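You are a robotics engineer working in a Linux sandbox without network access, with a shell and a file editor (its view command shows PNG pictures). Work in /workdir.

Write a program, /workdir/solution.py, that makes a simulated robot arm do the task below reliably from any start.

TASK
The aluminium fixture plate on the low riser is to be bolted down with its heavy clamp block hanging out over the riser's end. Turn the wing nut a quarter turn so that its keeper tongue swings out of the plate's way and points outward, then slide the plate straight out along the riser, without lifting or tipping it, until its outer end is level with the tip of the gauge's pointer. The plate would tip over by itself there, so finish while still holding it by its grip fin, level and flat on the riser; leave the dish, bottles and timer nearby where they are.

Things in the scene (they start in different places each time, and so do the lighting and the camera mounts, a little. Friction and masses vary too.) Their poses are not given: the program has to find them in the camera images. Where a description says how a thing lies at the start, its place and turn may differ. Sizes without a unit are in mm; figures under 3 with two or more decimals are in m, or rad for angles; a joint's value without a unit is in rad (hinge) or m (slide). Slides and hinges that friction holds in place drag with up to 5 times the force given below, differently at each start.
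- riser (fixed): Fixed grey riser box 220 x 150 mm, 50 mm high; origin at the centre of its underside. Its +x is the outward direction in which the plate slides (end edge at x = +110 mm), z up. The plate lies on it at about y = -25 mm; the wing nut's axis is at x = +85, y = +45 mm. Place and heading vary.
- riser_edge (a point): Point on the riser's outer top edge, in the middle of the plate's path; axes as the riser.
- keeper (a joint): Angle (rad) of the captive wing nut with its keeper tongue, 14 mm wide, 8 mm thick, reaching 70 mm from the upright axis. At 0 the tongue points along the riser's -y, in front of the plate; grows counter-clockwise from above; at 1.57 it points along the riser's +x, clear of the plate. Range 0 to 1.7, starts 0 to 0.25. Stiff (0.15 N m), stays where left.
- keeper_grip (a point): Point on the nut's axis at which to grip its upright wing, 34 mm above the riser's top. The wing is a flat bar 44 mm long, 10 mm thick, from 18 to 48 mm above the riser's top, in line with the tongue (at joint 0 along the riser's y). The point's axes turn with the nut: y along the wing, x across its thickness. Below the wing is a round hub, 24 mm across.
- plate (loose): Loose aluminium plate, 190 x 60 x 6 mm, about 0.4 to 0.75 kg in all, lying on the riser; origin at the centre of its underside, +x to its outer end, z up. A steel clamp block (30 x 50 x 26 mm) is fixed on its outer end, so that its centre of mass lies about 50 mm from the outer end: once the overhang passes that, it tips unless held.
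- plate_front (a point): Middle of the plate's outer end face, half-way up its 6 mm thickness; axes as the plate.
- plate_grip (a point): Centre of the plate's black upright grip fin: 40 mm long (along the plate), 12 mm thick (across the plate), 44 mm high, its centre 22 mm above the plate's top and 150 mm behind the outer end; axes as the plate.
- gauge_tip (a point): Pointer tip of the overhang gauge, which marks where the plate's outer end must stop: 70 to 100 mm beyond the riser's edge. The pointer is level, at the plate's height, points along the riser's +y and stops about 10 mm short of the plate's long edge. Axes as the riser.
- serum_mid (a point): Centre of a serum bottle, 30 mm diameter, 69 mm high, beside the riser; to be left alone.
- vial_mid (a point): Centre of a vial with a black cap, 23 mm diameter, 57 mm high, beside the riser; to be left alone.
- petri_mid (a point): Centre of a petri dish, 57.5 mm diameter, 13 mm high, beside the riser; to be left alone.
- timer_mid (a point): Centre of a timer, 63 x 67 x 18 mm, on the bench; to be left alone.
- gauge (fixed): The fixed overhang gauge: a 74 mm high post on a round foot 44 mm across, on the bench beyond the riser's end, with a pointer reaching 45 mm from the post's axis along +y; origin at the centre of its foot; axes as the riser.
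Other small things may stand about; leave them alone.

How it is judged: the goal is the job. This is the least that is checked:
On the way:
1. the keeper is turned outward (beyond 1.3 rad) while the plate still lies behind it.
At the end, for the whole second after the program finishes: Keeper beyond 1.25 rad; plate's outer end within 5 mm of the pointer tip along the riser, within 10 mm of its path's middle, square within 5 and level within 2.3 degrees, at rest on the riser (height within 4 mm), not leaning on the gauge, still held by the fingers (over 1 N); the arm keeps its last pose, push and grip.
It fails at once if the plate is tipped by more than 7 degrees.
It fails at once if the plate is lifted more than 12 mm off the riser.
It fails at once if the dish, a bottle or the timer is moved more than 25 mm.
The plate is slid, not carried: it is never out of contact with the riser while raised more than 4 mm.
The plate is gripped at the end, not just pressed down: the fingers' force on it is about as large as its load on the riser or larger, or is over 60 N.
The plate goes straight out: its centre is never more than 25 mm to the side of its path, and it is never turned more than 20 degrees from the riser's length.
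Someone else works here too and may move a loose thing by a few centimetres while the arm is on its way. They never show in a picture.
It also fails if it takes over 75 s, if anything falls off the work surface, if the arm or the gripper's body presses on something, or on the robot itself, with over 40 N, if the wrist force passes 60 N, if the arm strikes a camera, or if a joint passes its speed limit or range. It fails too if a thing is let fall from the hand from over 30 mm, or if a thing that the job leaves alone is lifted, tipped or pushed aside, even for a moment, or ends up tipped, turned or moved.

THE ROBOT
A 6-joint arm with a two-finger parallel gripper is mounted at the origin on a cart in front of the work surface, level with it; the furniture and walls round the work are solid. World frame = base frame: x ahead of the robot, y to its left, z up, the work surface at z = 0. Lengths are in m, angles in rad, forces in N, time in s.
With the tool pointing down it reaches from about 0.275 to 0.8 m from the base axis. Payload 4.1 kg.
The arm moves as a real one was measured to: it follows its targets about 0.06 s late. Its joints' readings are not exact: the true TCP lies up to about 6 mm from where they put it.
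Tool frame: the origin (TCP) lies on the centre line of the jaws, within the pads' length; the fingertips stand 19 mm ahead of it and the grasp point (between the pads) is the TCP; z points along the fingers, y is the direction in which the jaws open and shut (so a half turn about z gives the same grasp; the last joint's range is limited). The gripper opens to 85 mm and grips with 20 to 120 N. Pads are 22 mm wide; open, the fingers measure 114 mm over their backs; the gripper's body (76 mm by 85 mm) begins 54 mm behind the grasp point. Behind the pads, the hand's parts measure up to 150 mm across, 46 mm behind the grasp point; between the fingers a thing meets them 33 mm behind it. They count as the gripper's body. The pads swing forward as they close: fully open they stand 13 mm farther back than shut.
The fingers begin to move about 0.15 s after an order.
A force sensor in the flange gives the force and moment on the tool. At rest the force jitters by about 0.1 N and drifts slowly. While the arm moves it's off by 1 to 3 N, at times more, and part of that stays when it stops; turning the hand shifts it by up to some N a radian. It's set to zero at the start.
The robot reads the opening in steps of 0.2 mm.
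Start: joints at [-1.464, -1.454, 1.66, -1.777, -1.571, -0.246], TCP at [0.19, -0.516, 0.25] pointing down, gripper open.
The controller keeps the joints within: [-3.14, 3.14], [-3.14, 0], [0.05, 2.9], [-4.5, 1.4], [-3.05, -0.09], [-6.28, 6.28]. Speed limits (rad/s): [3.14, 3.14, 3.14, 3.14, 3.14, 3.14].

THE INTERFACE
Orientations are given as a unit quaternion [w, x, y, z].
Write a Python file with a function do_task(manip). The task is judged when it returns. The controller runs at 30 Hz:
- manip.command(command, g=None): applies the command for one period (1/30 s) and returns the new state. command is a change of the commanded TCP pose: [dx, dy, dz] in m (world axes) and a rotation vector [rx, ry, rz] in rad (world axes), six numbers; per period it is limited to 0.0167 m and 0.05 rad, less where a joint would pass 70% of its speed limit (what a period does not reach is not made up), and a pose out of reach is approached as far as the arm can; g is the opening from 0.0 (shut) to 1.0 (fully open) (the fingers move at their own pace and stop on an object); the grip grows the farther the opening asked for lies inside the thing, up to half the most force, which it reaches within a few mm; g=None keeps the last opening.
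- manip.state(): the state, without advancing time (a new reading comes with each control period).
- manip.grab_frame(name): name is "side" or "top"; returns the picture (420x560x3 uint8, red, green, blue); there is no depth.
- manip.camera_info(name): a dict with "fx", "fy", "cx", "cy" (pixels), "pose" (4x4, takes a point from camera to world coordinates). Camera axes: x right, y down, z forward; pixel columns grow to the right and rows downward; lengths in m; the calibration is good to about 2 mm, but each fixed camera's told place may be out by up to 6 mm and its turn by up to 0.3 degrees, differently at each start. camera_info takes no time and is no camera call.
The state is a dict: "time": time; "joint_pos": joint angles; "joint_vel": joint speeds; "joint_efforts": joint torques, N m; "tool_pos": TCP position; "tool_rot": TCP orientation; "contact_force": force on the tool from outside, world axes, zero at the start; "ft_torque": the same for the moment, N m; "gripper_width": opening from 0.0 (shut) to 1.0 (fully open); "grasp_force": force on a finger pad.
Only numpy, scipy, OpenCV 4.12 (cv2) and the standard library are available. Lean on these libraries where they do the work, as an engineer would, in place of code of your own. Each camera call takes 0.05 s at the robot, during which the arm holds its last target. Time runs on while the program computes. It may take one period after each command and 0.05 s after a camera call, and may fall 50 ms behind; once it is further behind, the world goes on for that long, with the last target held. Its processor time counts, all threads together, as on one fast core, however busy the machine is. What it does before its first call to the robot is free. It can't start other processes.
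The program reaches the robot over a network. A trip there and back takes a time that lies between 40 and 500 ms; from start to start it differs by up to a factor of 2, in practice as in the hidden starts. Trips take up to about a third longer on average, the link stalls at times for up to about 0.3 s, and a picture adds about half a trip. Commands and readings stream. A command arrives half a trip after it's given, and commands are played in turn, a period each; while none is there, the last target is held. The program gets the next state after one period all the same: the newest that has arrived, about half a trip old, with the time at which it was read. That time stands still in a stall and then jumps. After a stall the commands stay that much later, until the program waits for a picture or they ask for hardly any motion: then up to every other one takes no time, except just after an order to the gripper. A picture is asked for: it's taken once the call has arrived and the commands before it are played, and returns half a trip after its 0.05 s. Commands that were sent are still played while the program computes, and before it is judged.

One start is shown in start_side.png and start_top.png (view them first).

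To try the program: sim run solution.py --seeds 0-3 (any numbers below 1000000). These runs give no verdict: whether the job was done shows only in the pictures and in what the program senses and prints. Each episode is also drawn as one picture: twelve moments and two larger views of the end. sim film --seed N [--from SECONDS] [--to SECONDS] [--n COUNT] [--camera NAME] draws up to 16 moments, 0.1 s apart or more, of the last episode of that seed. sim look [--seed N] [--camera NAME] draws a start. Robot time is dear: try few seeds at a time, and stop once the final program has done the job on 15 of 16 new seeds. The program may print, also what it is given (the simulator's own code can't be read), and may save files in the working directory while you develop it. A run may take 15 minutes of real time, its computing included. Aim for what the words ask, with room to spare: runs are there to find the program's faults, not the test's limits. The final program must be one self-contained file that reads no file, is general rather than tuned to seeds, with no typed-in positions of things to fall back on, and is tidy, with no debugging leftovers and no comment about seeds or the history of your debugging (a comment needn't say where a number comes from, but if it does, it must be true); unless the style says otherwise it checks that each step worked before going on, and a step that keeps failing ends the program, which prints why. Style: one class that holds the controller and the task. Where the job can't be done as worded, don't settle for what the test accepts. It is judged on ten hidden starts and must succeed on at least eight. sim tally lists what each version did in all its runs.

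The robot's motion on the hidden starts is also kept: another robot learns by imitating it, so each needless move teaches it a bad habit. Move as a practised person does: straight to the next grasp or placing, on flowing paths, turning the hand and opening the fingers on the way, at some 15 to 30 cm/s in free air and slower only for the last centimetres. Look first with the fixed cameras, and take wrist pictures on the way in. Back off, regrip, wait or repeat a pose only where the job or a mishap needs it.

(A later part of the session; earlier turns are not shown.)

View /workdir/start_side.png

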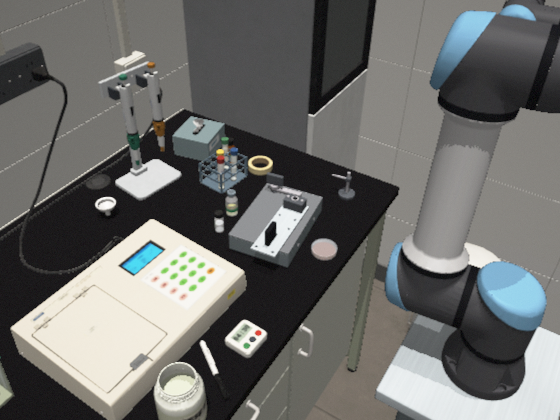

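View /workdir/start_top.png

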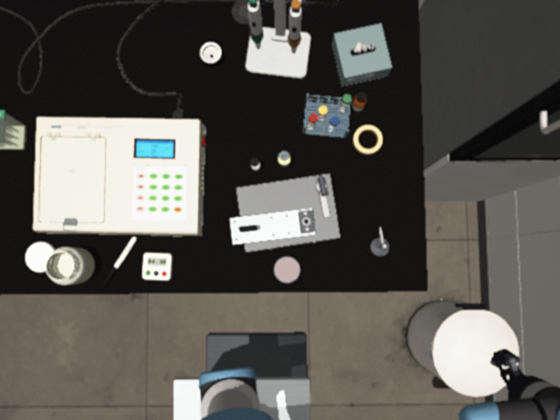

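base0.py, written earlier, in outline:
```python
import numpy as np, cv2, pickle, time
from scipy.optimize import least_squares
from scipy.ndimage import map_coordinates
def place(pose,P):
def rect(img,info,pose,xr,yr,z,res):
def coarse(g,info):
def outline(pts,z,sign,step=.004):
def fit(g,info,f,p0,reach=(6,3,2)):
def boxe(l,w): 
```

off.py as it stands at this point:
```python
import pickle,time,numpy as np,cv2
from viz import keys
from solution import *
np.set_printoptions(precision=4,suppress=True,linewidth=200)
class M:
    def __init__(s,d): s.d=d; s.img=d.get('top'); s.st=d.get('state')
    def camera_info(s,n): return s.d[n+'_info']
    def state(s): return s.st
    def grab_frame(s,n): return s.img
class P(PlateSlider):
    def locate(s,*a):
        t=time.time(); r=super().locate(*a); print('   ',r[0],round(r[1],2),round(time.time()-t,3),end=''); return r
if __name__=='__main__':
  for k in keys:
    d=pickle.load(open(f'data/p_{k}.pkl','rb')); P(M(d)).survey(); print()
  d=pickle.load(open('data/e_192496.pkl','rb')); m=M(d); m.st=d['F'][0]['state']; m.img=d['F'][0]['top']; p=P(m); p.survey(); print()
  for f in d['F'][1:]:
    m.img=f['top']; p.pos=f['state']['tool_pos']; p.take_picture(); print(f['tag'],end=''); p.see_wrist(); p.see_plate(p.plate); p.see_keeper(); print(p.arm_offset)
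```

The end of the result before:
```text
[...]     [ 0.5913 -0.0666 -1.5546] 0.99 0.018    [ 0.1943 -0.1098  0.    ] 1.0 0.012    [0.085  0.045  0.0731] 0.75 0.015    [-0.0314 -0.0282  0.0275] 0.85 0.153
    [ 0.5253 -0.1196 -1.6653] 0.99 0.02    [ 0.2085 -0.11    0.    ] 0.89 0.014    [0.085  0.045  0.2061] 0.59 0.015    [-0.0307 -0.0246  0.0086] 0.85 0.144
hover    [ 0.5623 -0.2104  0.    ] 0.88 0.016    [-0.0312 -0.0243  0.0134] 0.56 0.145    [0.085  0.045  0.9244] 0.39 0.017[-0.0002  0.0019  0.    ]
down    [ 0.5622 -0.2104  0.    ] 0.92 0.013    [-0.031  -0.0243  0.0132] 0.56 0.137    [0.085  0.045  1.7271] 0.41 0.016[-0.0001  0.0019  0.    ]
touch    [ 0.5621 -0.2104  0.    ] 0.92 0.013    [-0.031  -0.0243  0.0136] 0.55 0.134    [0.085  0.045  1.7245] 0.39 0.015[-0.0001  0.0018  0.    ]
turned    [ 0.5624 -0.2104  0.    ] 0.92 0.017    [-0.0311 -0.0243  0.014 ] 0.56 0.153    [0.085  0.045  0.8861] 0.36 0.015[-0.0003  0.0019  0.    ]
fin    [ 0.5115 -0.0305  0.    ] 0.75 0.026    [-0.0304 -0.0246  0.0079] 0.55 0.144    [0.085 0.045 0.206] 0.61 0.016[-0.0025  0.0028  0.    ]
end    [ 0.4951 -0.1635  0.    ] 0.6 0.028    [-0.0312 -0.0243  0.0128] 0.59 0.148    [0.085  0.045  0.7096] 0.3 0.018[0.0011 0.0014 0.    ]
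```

```bash
cd /workdir; cat > devtail.py <<'E'

import pickle
np.set_printoptions(precision=4,suppress=True,linewidth=200)
class Dev(PlateSlider):
    def __init__(s,m):
        s.L=[];s.F=[];s.tag='';super().__init__(m)
    def command(s,*a):
        super().command(*a); s.L.append(dict(s.state,cmd=s.pos,cyaw=s.yaw,g=s.opening,f=s.force,tag=s.tag))
    def take_picture(s):
        super().take_picture(); s.F.append(dict(top=s.picture.astype(np.uint8),state=s.state,pos=s.pos,tag=s.tag))
    def locate(s,im,o,*a):
        r=super().locate(im,o,*a); print('    %.2f'%s.state['time'],s.tag,r[0],round(r[1],2)); return r
    def turn_keeper(s):
        super().turn_keeper(); print('  offset',s.arm_offset*1e3,'nut by touch minus by sight',(s.pos-s.wing_grasp()[0])*1e3)
def _wrap(n):
    f=getattr(Dev,n)
    def g(s,*a,**k):
        old=s.tag; s.tag=n; r=f(s,*a,**k); s.tag=old; return r
    setattr(Dev,n,g)
for _n in 'reach close_on turn_keeper push_plate see_riser see_gauge see_keeper see_plate see_wrist'.split(): _wrap(_n)
def do_task(m):
    d=Dev(m); d.run(); print('  end t',d.state['time'],'force',d.force,'grip',d.state['grasp_force'])
    k='%d'%int(abs(d.camera['pose'][0][3])*1e8%1e6); print('  key',k)
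    side=m.grab_frame('side')
    pickle.dump(dict(L=d.L,F=d.F,top_info=d.camera,side_info=m.camera_info('side'),side=side,riser=d.riser,plate=d.plate,px=d.pointer_x),open('data/r_%s.pkl'%k,'wb'))
E
cat > lg.py <<'E'
import pickle,sys,numpy as np
np.set_printoptions(precision=2,suppress=True,linewidth=200)
d=pickle.load(open(f'data/r_{sys.argv[1]}.pkl','rb')); n=int(sys.argv[2]) if len(sys.argv)>2 else 3
for i,s in enumerate(d['L']):
    if i%(n if s['tag']!='reach' else 3*n)==0: print(s['tag'][:6],'%.2f'%s['time'],s['cmd']*1e3,(s['tool_pos']-s['cmd'])*1e3,'yaw %.2f g %.1f %.1f %.0f'%(s['cyaw'],s['g']*1e3,s['gripper_width']*85,s['grasp_force']),s['f'],s['ft_torque'])
E
cat solution.py devtail.py > dev.py; sim run dev.py --seeds 0-1; python lg.py 170119
```

```text
seed 0: ran (13.87 s, 0.51 s of it while the program computed)
  peaks (forces smoothed over 0.04 s; joint_speed as a share of its limit): {'wrist_N': 18.53, 'joint_speed': 0.42}
  printed:
        0.17 see_riser [ 0.5253 -0.1196 -1.6653] 0.99
        0.17 see_gauge [ 0.2085 -0.11    0.    ] 0.89
        0.17 see_keeper [0.085  0.045  0.2061] 0.59
        0.17 see_plate [-0.0307 -0.0246  0.0086] 0.85
        3.48 see_wrist [ 0.5623 -0.2103  0.    ] 0.92
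      offset [-0.2408  1.7972  0.    ] nut by touch minus by sight [-1.2658  2.8189  0.2774]
        6.58 see_plate [-0.031  -0.0243  0.0138] 0.56
        8.52 see_plate [-0.0305 -0.0244  0.004 ] 0.59
        8.52 see_keeper [0.085  0.045  1.5399] 0.8
        12.32 see_plate [ 0.1136 -0.0236 -0.0308] 0.56
    done: the plate's end is +0.1 mm from the pointer's tip
      end t 12.3167 force [0.4372 2.1935 3.5519] grip 58.82656216621399
      key 192496
seed 1: ran (14.27 s, 0.51 s of it while the program computed)
  peaks (forces smoothed over 0.04 s; joint_speed as a share of its limit): {'wrist_N': 10.19, 'joint_speed': 0.43}
  printed:
        0.15 see_riser [ 0.5816 -0.1119 -1.1963] 1.0
        0.15 see_gauge [ 0.1808 -0.1097  0.    ] 0.92
        0.15 see_keeper [0.085  0.045  0.0618] 0.64
        0.15 see_plate [-0.0393 -0.0229  0.0084] 0.93
        3.94 see_wrist [ 0.646  -0.1715  0.    ] 0.52
      offset [ 8.612  -3.0557  0.    ] nut by touch minus by sight [-3.7265  2.3891  0.2477]
        7.22 see_plate [-0.0395 -0.0228  0.004 ] 0.56
        9.16 see_plate [-0.0393 -0.0231  0.0117] 0.61
        9.16 see_keeper [0.085  0.045  1.5487] 0.75
        12.70 see_plate [ 0.0858 -0.0233 -0.0125] 0.5
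    done: the plate's end is +0.1 mm from the pointer's tip
      end t 12.7 force [-0.3289  2.1095  3.3383] grip 58.92319858074188
      key 170119
seed 0 drawn, picture: /workdir/pics/film_12_0.png
seed 1 drawn, picture: /workdir/pics/film_12_1.png
2 run
reach 0.44 [ 190.21 -515.99  250.27] [-0.16 -0.13  0.02] yaw -2.79 g 62.0 85.0 0 [-0.14 -0.14 -0.05] [-0.   -0.01  0.  ]
reach 0.73 [ 205.4  -504.82  248.15] [-11.27  -8.27   1.52] yaw -2.84 g 62.0 77.4 0 [-0.63  0.3  -1.  ] [-0.01  0.01 -0.01]
reach 1.04 [ 241.83 -478.04  243.41] [-22.29 -16.4    2.84] yaw -2.96 g 62.0 62.0 0 [-1.12 -0.81  0.99] [-0.03  0.03 -0.01]
reach 1.33 [ 294.57 -439.26  237.2 ] [-32.01 -23.57   3.7 ] yaw -3.14 g 62.0 62.0 0 [-0.55 -0.74  0.72] [-0.02  0.03 -0.02]
reach 1.63 [ 358.66 -392.13  230.3 ] [-40.62 -29.88   4.36] yaw -3.36 g 62.0 62.0 0 [-3.97 -0.85 -0.58] [-0.13  0.19 -0.03]
reach 1.93 [ 429.11 -340.33  222.83] [-46.82 -34.48   5.04] yaw -3.60 g 62.0 62.0 0 [-2.02 -0.9   0.5 ] [ 0.    0.03 -0.04]
reach 2.24 [ 500.86 -287.58  214.05] [-43.08 -31.74   5.56] yaw -3.84 g 62.0 62.0 0 [-2.3   0.29 -0.6 ] [-0.02  0.04 -0.03]
reach 2.54 [ 568.62 -237.76  201.79] [-40.03 -29.5    8.08] yaw -4.07 g 62.0 62.0 0 [-5.08  0.41  0.27] [ 0.01  0.01 -0.04]
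reach 2.83 [ 625.53 -195.92  179.49] [-35.73 -26.33  16.44] yaw -4.27 g 62.0 62.0 0 [-5.65  0.04  0.85] [-0.01  0.01 -0.04]
reach 3.14 [ 652.64 -175.98  135.42] [-11.12  -8.21  28.83] yaw -4.28 g 62.0 62.0 0 [-5.43  1.3   0.71] [ 0.09 -0.04 -0.04]
reach 3.42 [ 654.61 -174.53  101.11] [-0.52 -0.24 19.68] yaw -4.28 g 62.0 62.0 0 [-4.99  1.36 -0.02] [ 0.01  0.02 -0.03]
close_ 3.98 [ 654.72 -174.57   94.  ] [-0.13  0.03 -0.03] yaw -4.28 g 61.5 62.0 0 [-6.08  1.14  0.03] [-0.    0.02 -0.03]
close_ 4.08 [ 656.13 -175.06   94.  ] [-1.52  0.56 -0.01] yaw -4.28 g 54.6 62.0 0 [-6.12  1.05  0.13] [ 0.02  0.03 -0.01]
close_ 4.18 [ 658.49 -175.9    94.  ] [-3.32  1.18 -0.  ] yaw -4.28 g 43.1 62.0 0 [-6.23  0.93  0.06] [-0.    0.05 -0.02]
close_ 4.28 [ 660.99 -176.79   94.  ] [-3.88  1.38  0.04] yaw -4.28 g 30.9 59.5 0 [-6.2   1.08 -0.25] [-0.    0.04 -0.03]
close_ 4.38 [ 662.81 -177.43   94.  ] [-3.38  1.2   0.04] yaw -4.28 g 22.0 50.9 0 [-6.23  1.18 -0.07] [ 0.01  0.02 -0.03]
close_ 4.47 [ 662.12 -177.2    94.01] [-0.75  0.26 -0.  ] yaw -4.28 g 20.0 41.9 0 [ 0.22  0.23 -0.24] [-0.01  0.03 -0.03]
close_ 4.58 [ 662.44 -177.29   94.01] [ 0.64 -0.24 -0.01] yaw -4.28 g 16.8 28.1 0 [0.82 0.12 0.19] [-0.01 -0.04 -0.03]
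close_ 4.68 [ 662.56 -177.41   93.99] [-0.6   0.26 -0.04] yaw -4.28 g 13.7 20.8 0 [-0.11  0.65 -0.11] [ 0.02  0.07 -0.01]
close_ 4.78 [ 662.3  -177.19   94.  ] [ 0.33 -0.15  0.01] yaw -4.28 g 10.5 19.1 0 [0.46 0.39 0.36] [ 0.01  0.01 -0.03]
close_ 4.87 [ 662.58 -177.37   94.  ] [-0.17  0.02 -0.03] yaw -4.28 g 7.4 16.2 0 [0.51 0.23 0.18] [-0.    0.05 -0.02]
close_ 4.98 [ 662.34 -177.22   93.98] [0.11 0.03 0.03] yaw -4.28 g 4.2 12.8 0 [ 0.07 -0.24  0.4 ] [ 0.03  0.05 -0.02]
close_ 5.08 [ 662.25 -176.85   94.1 ] [ 0.02  0.16 -0.08] yaw -4.28 g 1.1 9.9 15 [-5.64  6.53  4.55] [1.66 1.52 0.13]
turn_k 5.18 [ 662.11 -176.49   94.23] [ 0.14 -0.09 -0.07] yaw -4.27 g 0.0 8.9 59 [-4.47  5.48  4.55] [1.39 1.29 0.14]
turn_k 5.28 [ 662.11 -176.39   94.24] [ 0.01 -0.02 -0.09] yaw -4.25 g 0.0 8.9 58 [-0.3   1.52  0.71] [0.32 0.25 0.15]
turn_k 5.38 [ 662.13 -176.36   94.17] [-0.03 -0.01  0.01] yaw -4.20 g 0.0 8.9 58 [ 1.    0.03 -1.57] [ 0.04 -0.17 -0.18]
turn_k 5.48 [ 662.12 -176.34   94.16] [-0.02  0.03  0.  ] yaw -4.12 g 0.0 8.9 59 [-0.05  0.94  0.34] [ 0.24  0.15 -0.21]
turn_k 5.58 [ 662.07 -176.25   94.19] [-0.    0.02 -0.02] yaw -4.03 g 0.0 8.9 59 [-0.64  1.51  1.64] [ 0.52  0.48 -0.22]
turn_k 5.68 [ 662.   -176.12   94.19] [-0.  0. -0.] yaw -3.92 g 0.0 8.9 59 [-1.6   2.2   1.44] [ 0.69  0.72 -0.23]
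turn_k 5.78 [ 661.9  -175.98   94.21] [-0.01  0.04 -0.04] yaw -3.80 g 0.0 8.9 59 [-2.43  2.73  2.01] [ 0.85  0.95 -0.24]
turn_k 5.87 [ 661.75 -175.79   94.23] [ 0.03 -0.01 -0.07] yaw -3.68 g 0.0 8.9 59 [-2.68  2.5   2.72] [ 0.96  1.23 -0.23]
turn_k 5.98 [ 661.59 -175.63   94.25] [-0.05  0.07 -0.11] yaw -3.54 g 0.0 8.9 59 [-4.86  1.68  2.98] [ 1.02  1.57 -0.24]
turn_k 6.08 [ 661.35 -175.45   94.27] [ 0.    0.01 -0.1 ] yaw -3.41 g 0.0 8.9 59 [-3.76  1.7   4.52] [ 1.02  1.84 -0.24]
turn_k 6.18 [ 661.14 -175.3    94.29] [-0.06  0.02 -0.13] yaw -3.28 g 0.0 8.9 59 [-4.06  2.03  4.05] [ 0.97  2.02 -0.25]
turn_k 6.28 [ 660.87 -175.15   94.32] [-0.07 -0.01 -0.15] yaw -3.16 g 0.0 8.9 59 [-4.15  1.62  3.45] [ 0.86  2.18 -0.27]
turn_k 6.38 [ 660.57 -175.08   94.3 ] [-0.05  0.   -0.1 ] yaw -3.05 g 0.0 8.9 59 [-4.31  1.21  3.45] [ 0.7   2.28 -0.25]
turn_k 6.47 [ 660.31 -175.03   94.29] [-0.06 -0.01 -0.12] yaw -2.95 g 0.0 8.9 59 [-2.56  0.25  2.87] [ 0.54  2.24 -0.22]
turn_k 6.58 [ 660.07 -175.03   94.27] [-0.09 -0.06 -0.08] yaw -2.87 g 0.0 8.9 59 [-2.83  0.24  3.4 ] [ 0.32  2.1  -0.21]
turn_k 6.67 [ 659.8  -175.12   94.27] [-0.09 -0.02 -0.09] yaw -2.81 g 0.0 8.9 59 [-2.19 -0.96  3.16] [ 0.18  2.1  -0.21]
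turn_k 6.78 [ 659.59 -175.15   94.26] [-0.11 -0.03 -0.1 ] yaw -2.77 g 0.0 8.9 59 [-0.68 -0.3   2.25] [ 0.1   1.77 -0.21]
turn_k 6.88 [ 659.5  -175.19   94.25] [-0.15 -0.03 -0.06] yaw -2.77 g 62.0 8.9 59 [ 1.75 -0.11  1.54] [ 0.12  1.36 -0.18]
turn_k 6.97 [ 659.5  -175.19   94.25] [-0.26 -0.03 -0.08] yaw -2.77 g 62.0 8.9 59 [ 2.77 -0.16  1.84] [ 0.09  1.08 -0.17]
reach 7.63 [ 655.07 -170.25  118.2 ] [  4.06  -4.58 -18.26] yaw -2.77 g 62.0 62.0 0 [-0.09 -0.5  -1.2 ] [-0.02 -0.04  0.  ]
reach 7.92 [ 621.65 -132.95  149.19] [ 22.98 -25.76 -14.85] yaw -2.77 g 62.0 62.0 0 [-0.12 -1.52  0.66] [-0.08 -0.07 -0.  ]
reach 8.22 [573.41 -79.12 147.63] [ 27.97 -31.13   5.29] yaw -2.76 g 62.0 62.0 0 [-0.5   0.03  0.02] [-0.02  0.02  0.02]
reach 8.53 [539.46 -41.24 113.16] [ 16.19 -17.87  23.28] yaw -2.76 g 62.0 62.0 0 [-1.25  0.23  0.29] [0.06 0.04 0.01]
reach 8.83 [534.24 -35.41  84.35] [ 0.8  -0.84 12.08] yaw -2.76 g 62.0 62.0 0 [-0.41 -0.32 -0.34] [ 0.03  0.05 -0.  ]
close_ 9.41 [534.18 -35.46  84.  ] [0.07 0.06 0.04] yaw -2.76 g 57.8 62.0 0 [-0.17 -0.2   0.26] [ 0.   -0.   -0.01]
close_ 9.51 [534.04 -35.58  84.  ] [0.19 0.17 0.01] yaw -2.76 g 47.9 62.0 0 [-0.27 -0.33 -0.07] [-0.  0.  0.]
close_ 9.61 [533.87 -35.73  84.  ] [0.25 0.21 0.01] yaw -2.76 g 36.1 61.5 0 [-0.3  -0.1   0.12] [-0.   -0.    0.01]
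close_ 9.71 [533.73 -35.85  84.  ] [ 0.24  0.23 -0.  ] yaw -2.76 g 26.2 55.5 0 [-0.13 -0.02  0.09] [ 0.   -0.    0.02]
close_ 9.80 [533.67 -35.91  84.  ] [0.16 0.14 0.03] yaw -2.76 g 22.0 45.6 0 [-0.53 -0.28  0.3 ] [-0.   -0.    0.02]
close_ 9.91 [533.74 -35.83  84.01] [-0.06 -0.04 -0.02] yaw -2.76 g 19.7 33.3 0 [-0.01  0.03 -0.32] [0.03 0.01 0.01]
close_ 10.01 [533.68 -35.86  83.98] [0.04 0.06 0.04] yaw -2.76 g 16.2 24.3 0 [ 0.07  0.14 -0.42] [0.01 0.   0.02]
close_ 10.11 [533.73 -35.82  84.  ] [-0.03 -0.04 -0.01] yaw -2.76 g 12.7 22.1 0 [-0.21  0.14 -0.04] [0.01 0.   0.01]
close_ 10.21 [533.69 -35.86  83.99] [-0.01  0.01  0.02] yaw -2.76 g 9.3 18.7 0 [-0.58  0.08 -0.07] [-0.04  0.16 -0.  ]
close_ 10.31 [533.68 -35.82  83.99] [-0.01 -0.04  0.01] yaw -2.76 g 5.8 15.3 1 [-1.08 -0.28  0.16] [-0.09  0.29 -0.02]
close_ 10.41 [533.66 -35.85  83.99] [-0.   -0.02  0.04] yaw -2.76 g 2.3 12.0 14 [-1.92 -0.33  1.11] [-0.17  0.57 -0.25]
push_p 10.50 [533.69 -36.02  83.95] [0.03 0.12 0.16] yaw -2.76 g 0.0 11.2 59 [0.4  0.02 1.22] [-0.13  0.11  0.06]
push_p 10.60 [534.28 -37.56  83.81] [-0.58  1.63  0.31] yaw -2.76 g 0.0 11.2 59 [ 1.53 -0.23 -0.29] [-0.16 -0.15  0.07]
push_p 10.71 [535.5  -40.77  83.86] [-1.58  4.45  0.23] yaw -2.76 g 0.0 11.2 59 [-0.81  3.05  4.77] [ 0.55  0.45 -0.04]
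push_p 10.81 [537.28 -45.44  83.88] [-2.51  7.08  0.21] yaw -2.76 g 0.0 11.2 59 [-1.1   3.34  4.38] [ 0.57  0.47 -0.03]
push_p 10.89 [539.55 -51.37  83.88] [-3.68  9.99  0.19] yaw -2.76 g 0.0 11.2 59 [-0.73  3.19  2.97] [ 0.51  0.42 -0.  ]
push_p 11.00 [542.21 -58.36  83.87] [-4.28 11.57  0.23] yaw -2.76 g 0.0 11.2 59 [-0.76  2.37  3.18] [ 0.5   0.39 -0.01]
push_p 11.10 [545.2  -66.2   83.88] [-4.88 13.14  0.19] yaw -2.76 g 0.0 11.2 59 [-1.18  2.97  3.93] [ 0.53  0.42 -0.02]
push_p 11.21 [548.44 -74.68  83.89] [-5.08 13.78  0.22] yaw -2.76 g 0.0 11.2 59 [-1.    2.71  4.04] [ 0.53  0.41 -0.03]
push_p 11.30 [551.85 -83.61  83.89] [-5.67 15.31  0.24] yaw -2.76 g 0.0 11.2 59 [-1.11  3.39  3.72] [ 0.53  0.41 -0.03]
push_p 11.40 [555.35 -92.78  83.9 ] [-5.87 15.82  0.21] yaw -2.76 g 0.0 11.2 59 [-0.5   2.59  2.91] [ 0.49  0.4  -0.03]
push_p 11.51 [ 558.86 -101.98   83.88] [-5.68 15.27  0.19] yaw -2.76 g 0.0 11.2 59 [-0.35  2.13  2.32] [ 0.49  0.34 -0.01]
push_p 11.61 [ 562.3  -111.01   83.83] [-5.63 15.07  0.24] yaw -2.76 g 0.0 11.2 59 [-1.45  2.62  2.86] [0.48 0.37 0.  ]
push_p 11.71 [ 565.61 -119.67   83.84] [-5.39 14.56  0.24] yaw -2.76 g 0.0 11.2 59 [-0.86  2.12  3.54] [ 0.51  0.42 -0.02]
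push_p 11.81 [ 568.69 -127.74   83.87] [-5.09 13.76  0.2 ] yaw -2.76 g 0.0 11.2 59 [-0.9   2.81  3.81] [ 0.53  0.41 -0.03]
push_p 11.91 [ 571.47 -135.04   83.91] [-4.62 12.55  0.26] yaw -2.77 g 0.0 11.2 59 [-1.06  3.18  5.1 ] [ 0.55  0.42 -0.02]
push_p 12.01 [ 573.88 -141.34   84.  ] [-4.03 11.03  0.16] yaw -2.77 g 0.0 11.2 59 [0.09 1.89 4.2 ] [ 0.54  0.39 -0.03]
push_p 12.10 [ 575.83 -146.46   83.98] [-3.57  9.72  0.21] yaw -2.77 g 0.0 11.2 59 [-0.01  2.89  2.49] [ 0.47  0.34 -0.02]
push_p 12.20 [ 577.25 -150.18   83.97] [-2.86  7.8   0.23] yaw -2.77 g 0.0 11.2 59 [-0.83  3.18  3.82] [ 0.55  0.37 -0.02]
push_p 12.30 [ 578.06 -152.29   83.99] [-1.81  5.15  0.25] yaw -2.77 g 0.0 11.2 59 [-0.39  2.51  4.44] [ 0.49  0.35 -0.01]
push_p 12.41 [ 578.22 -152.71   84.01] [-0.58  1.91  0.23] yaw -2.77 g 0.0 11.2 59 [-0.88  2.12  4.03] [ 0.45  0.34 -0.01]
```

View /workdir/pics/film_12_1.png

```bash
cd /workdir; cat > v4.py <<'E'
from base0 import *
import sys
rows=[]
for k in sys.argv[1:]:
    d=pickle.load(open(f'data/r_{k}.pkl','rb')); t=[]
    for f in [d['F'][1],d['F'][-2],d['F'][-1]]:
        t.append(rect(f['top'],d['top_info'],d['riser'],(-.12,.26),(-.14,.16),.056,.0008)[::-1])
    u,v=proj(d['side_info'],place(d['riser'],[.12,-.03,.06])).astype(int)
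    t.append(cv2.resize(d['side'][v-45:v+49,u-60:u+59],t[0].shape[1::-1],interpolation=cv2.INTER_CUBIC))
    rows.append(np.hstack(t))
cv2.imwrite('pics/r.png',np.vstack(rows)[...,::-1])
E
python v4.py 192496 170119
```

View /workdir/pics/r.png

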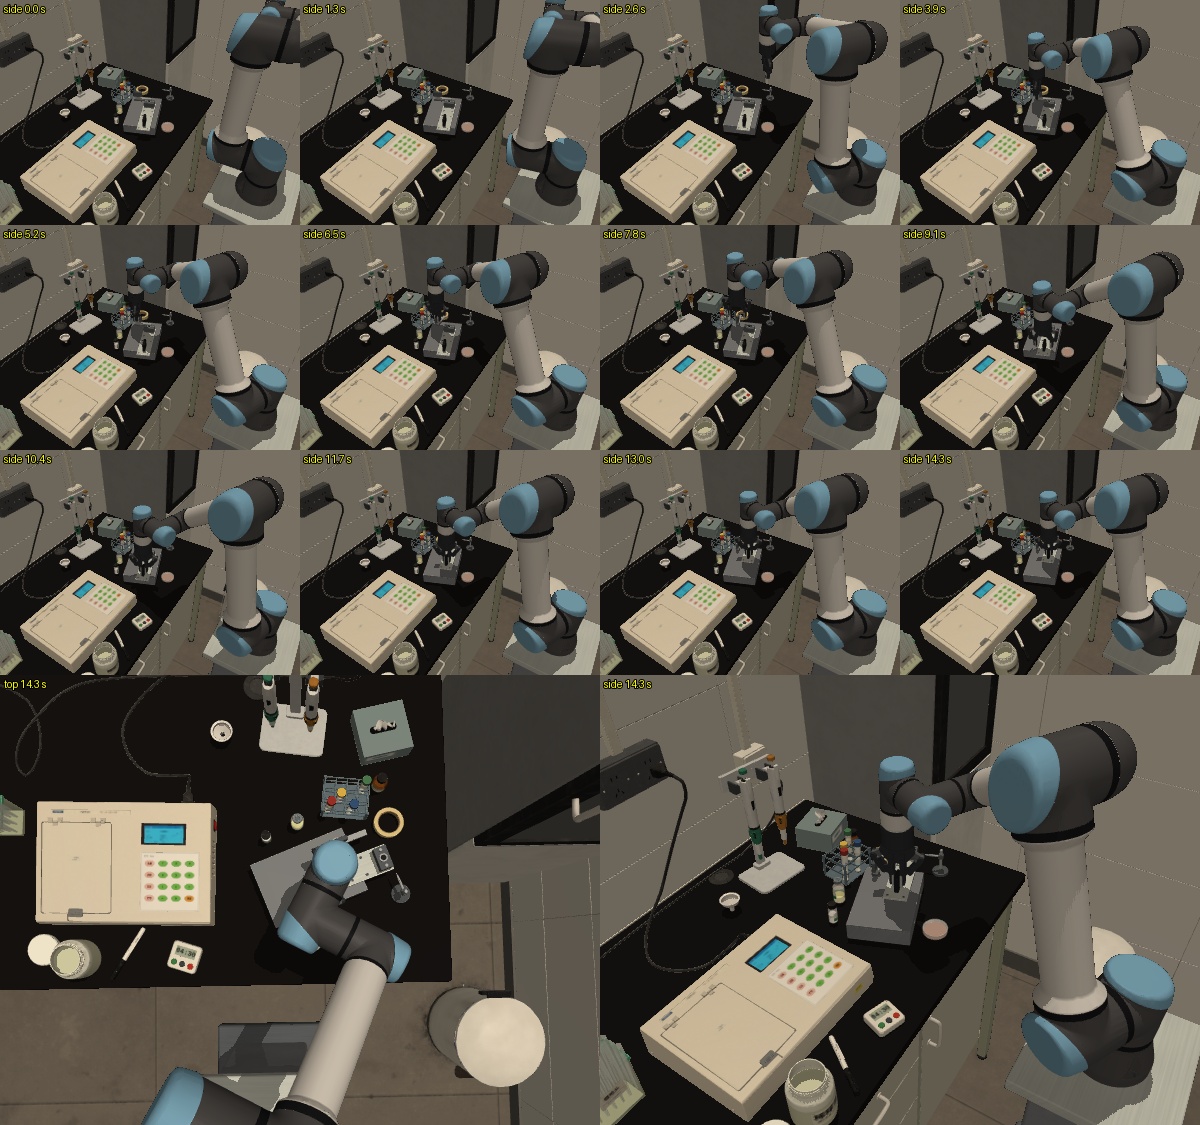

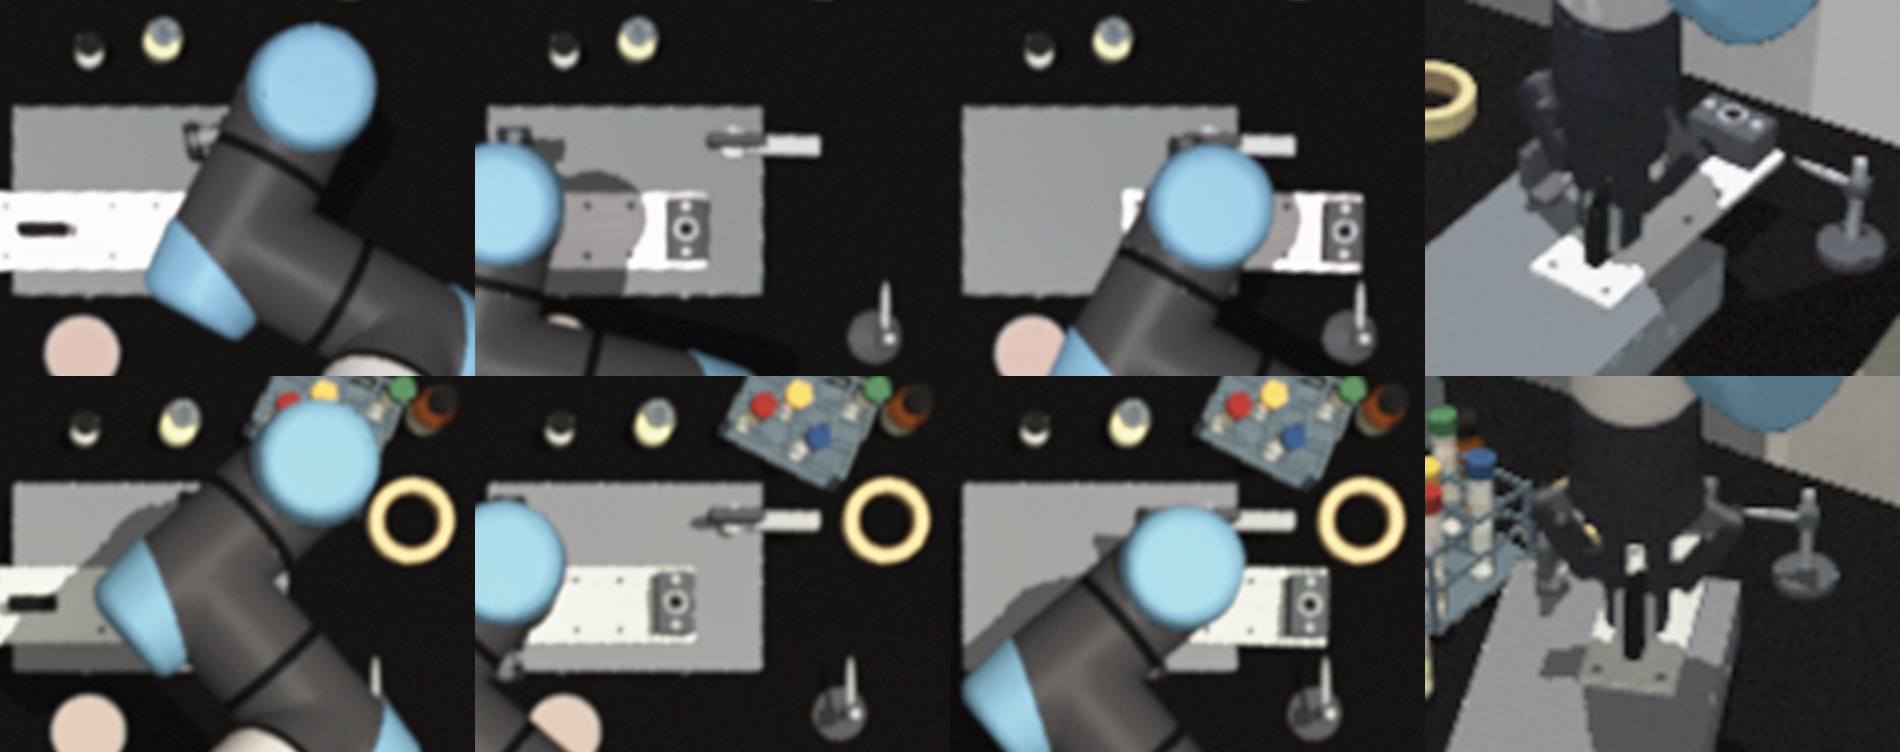

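```bash
cd /workdir; cat > v5.py <<'E'
from off import *
import sys
rows=[]
for k in sys.argv[1:]:
    d=pickle.load(open(f'data/r_{k}.pkl','rb')); f=d['F'][1]; m=M(d); m.st=f['state']; m.img=f['top']; p=PlateSlider(m); p.pos=f['pos']; p.take_picture()
    r,g,b=cv2.split(p.picture); t=[]
    u,v=p.project(p.pos+[0,0,.3]).astype(int); print(p.picture[v,u])
    for im in (400*(b-r)/(b+r+60),3*(b-r),2.5*(b-.85*r),4*(np.minimum(b,g)-.9*r), 255-3*np.linalg.norm(p.picture-p.picture[v,u],axis=2)/2):
        for R in (.037,.0385,.0395):
            pose,sh=p.locate(im,p.disc(0,0,R,p.pos[2]+CAP_HEIGHT,True,60),(0,0,0),(*p.pos[:2],0),(.024,.024,0)); print(np.round((p.pos[:2]-pose[:2])*1e3,1),round(sh,2),end='  ')
        print()
        t.append(cv2.resize(np.clip(im,0,255).astype(np.uint8)[v-40:v+40,u-40:u+40],None,fx=4,fy=4))
    rows.append(np.hstack(t))
cv2.imwrite('pics/r.png',np.vstack(rows))
E
python v5.py 192496 170119
```

View /workdir/pics/r.png

```text
[159. 207. 232.]
[1.7 3.5] 0.45  [-0.4  2.4] 0.78  [-0.2  1.8] 0.92  
[-0.3  2. ] 0.87  [-0.8  1.3] 0.78  [1.8 1.9] 0.48  
[-0.3  1.9] 0.9  [-0.8  1.2] 0.78  [-2.2  1.8] 0.47  
[-0.3  1.8] 0.95  [-0.7  1.2] 0.78  [-2.4  1.7] 0.48  
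[-4.6  4.7] 0.4  [2.4 5.2] 0.45  [2.3 7.3] 0.42  
[175. 222. 235.]
[ 8.8 -1.5] 0.63  [ 8.5 -2.4] 0.78  [ 8.6 -3.1] 0.52  
[ 7.9 -2.1] 0.98  [ 7.8 -3.9] 0.58  [10.3 -0.3] 0.42  
[ 7.7 -1.9] 0.95  [ 7.8 -3.9] 0.6  [ 6.  -2.3] 0.38  
[ 7.8 -2. ] 0.95  [ 9.1 -0.9] 0.5  [10.2 -0.1] 0.4  
[ 7.7 -4.6] 0.38  [ 9.3 -5.7] 0.33  [-2.6 -3.3] 0.42
```

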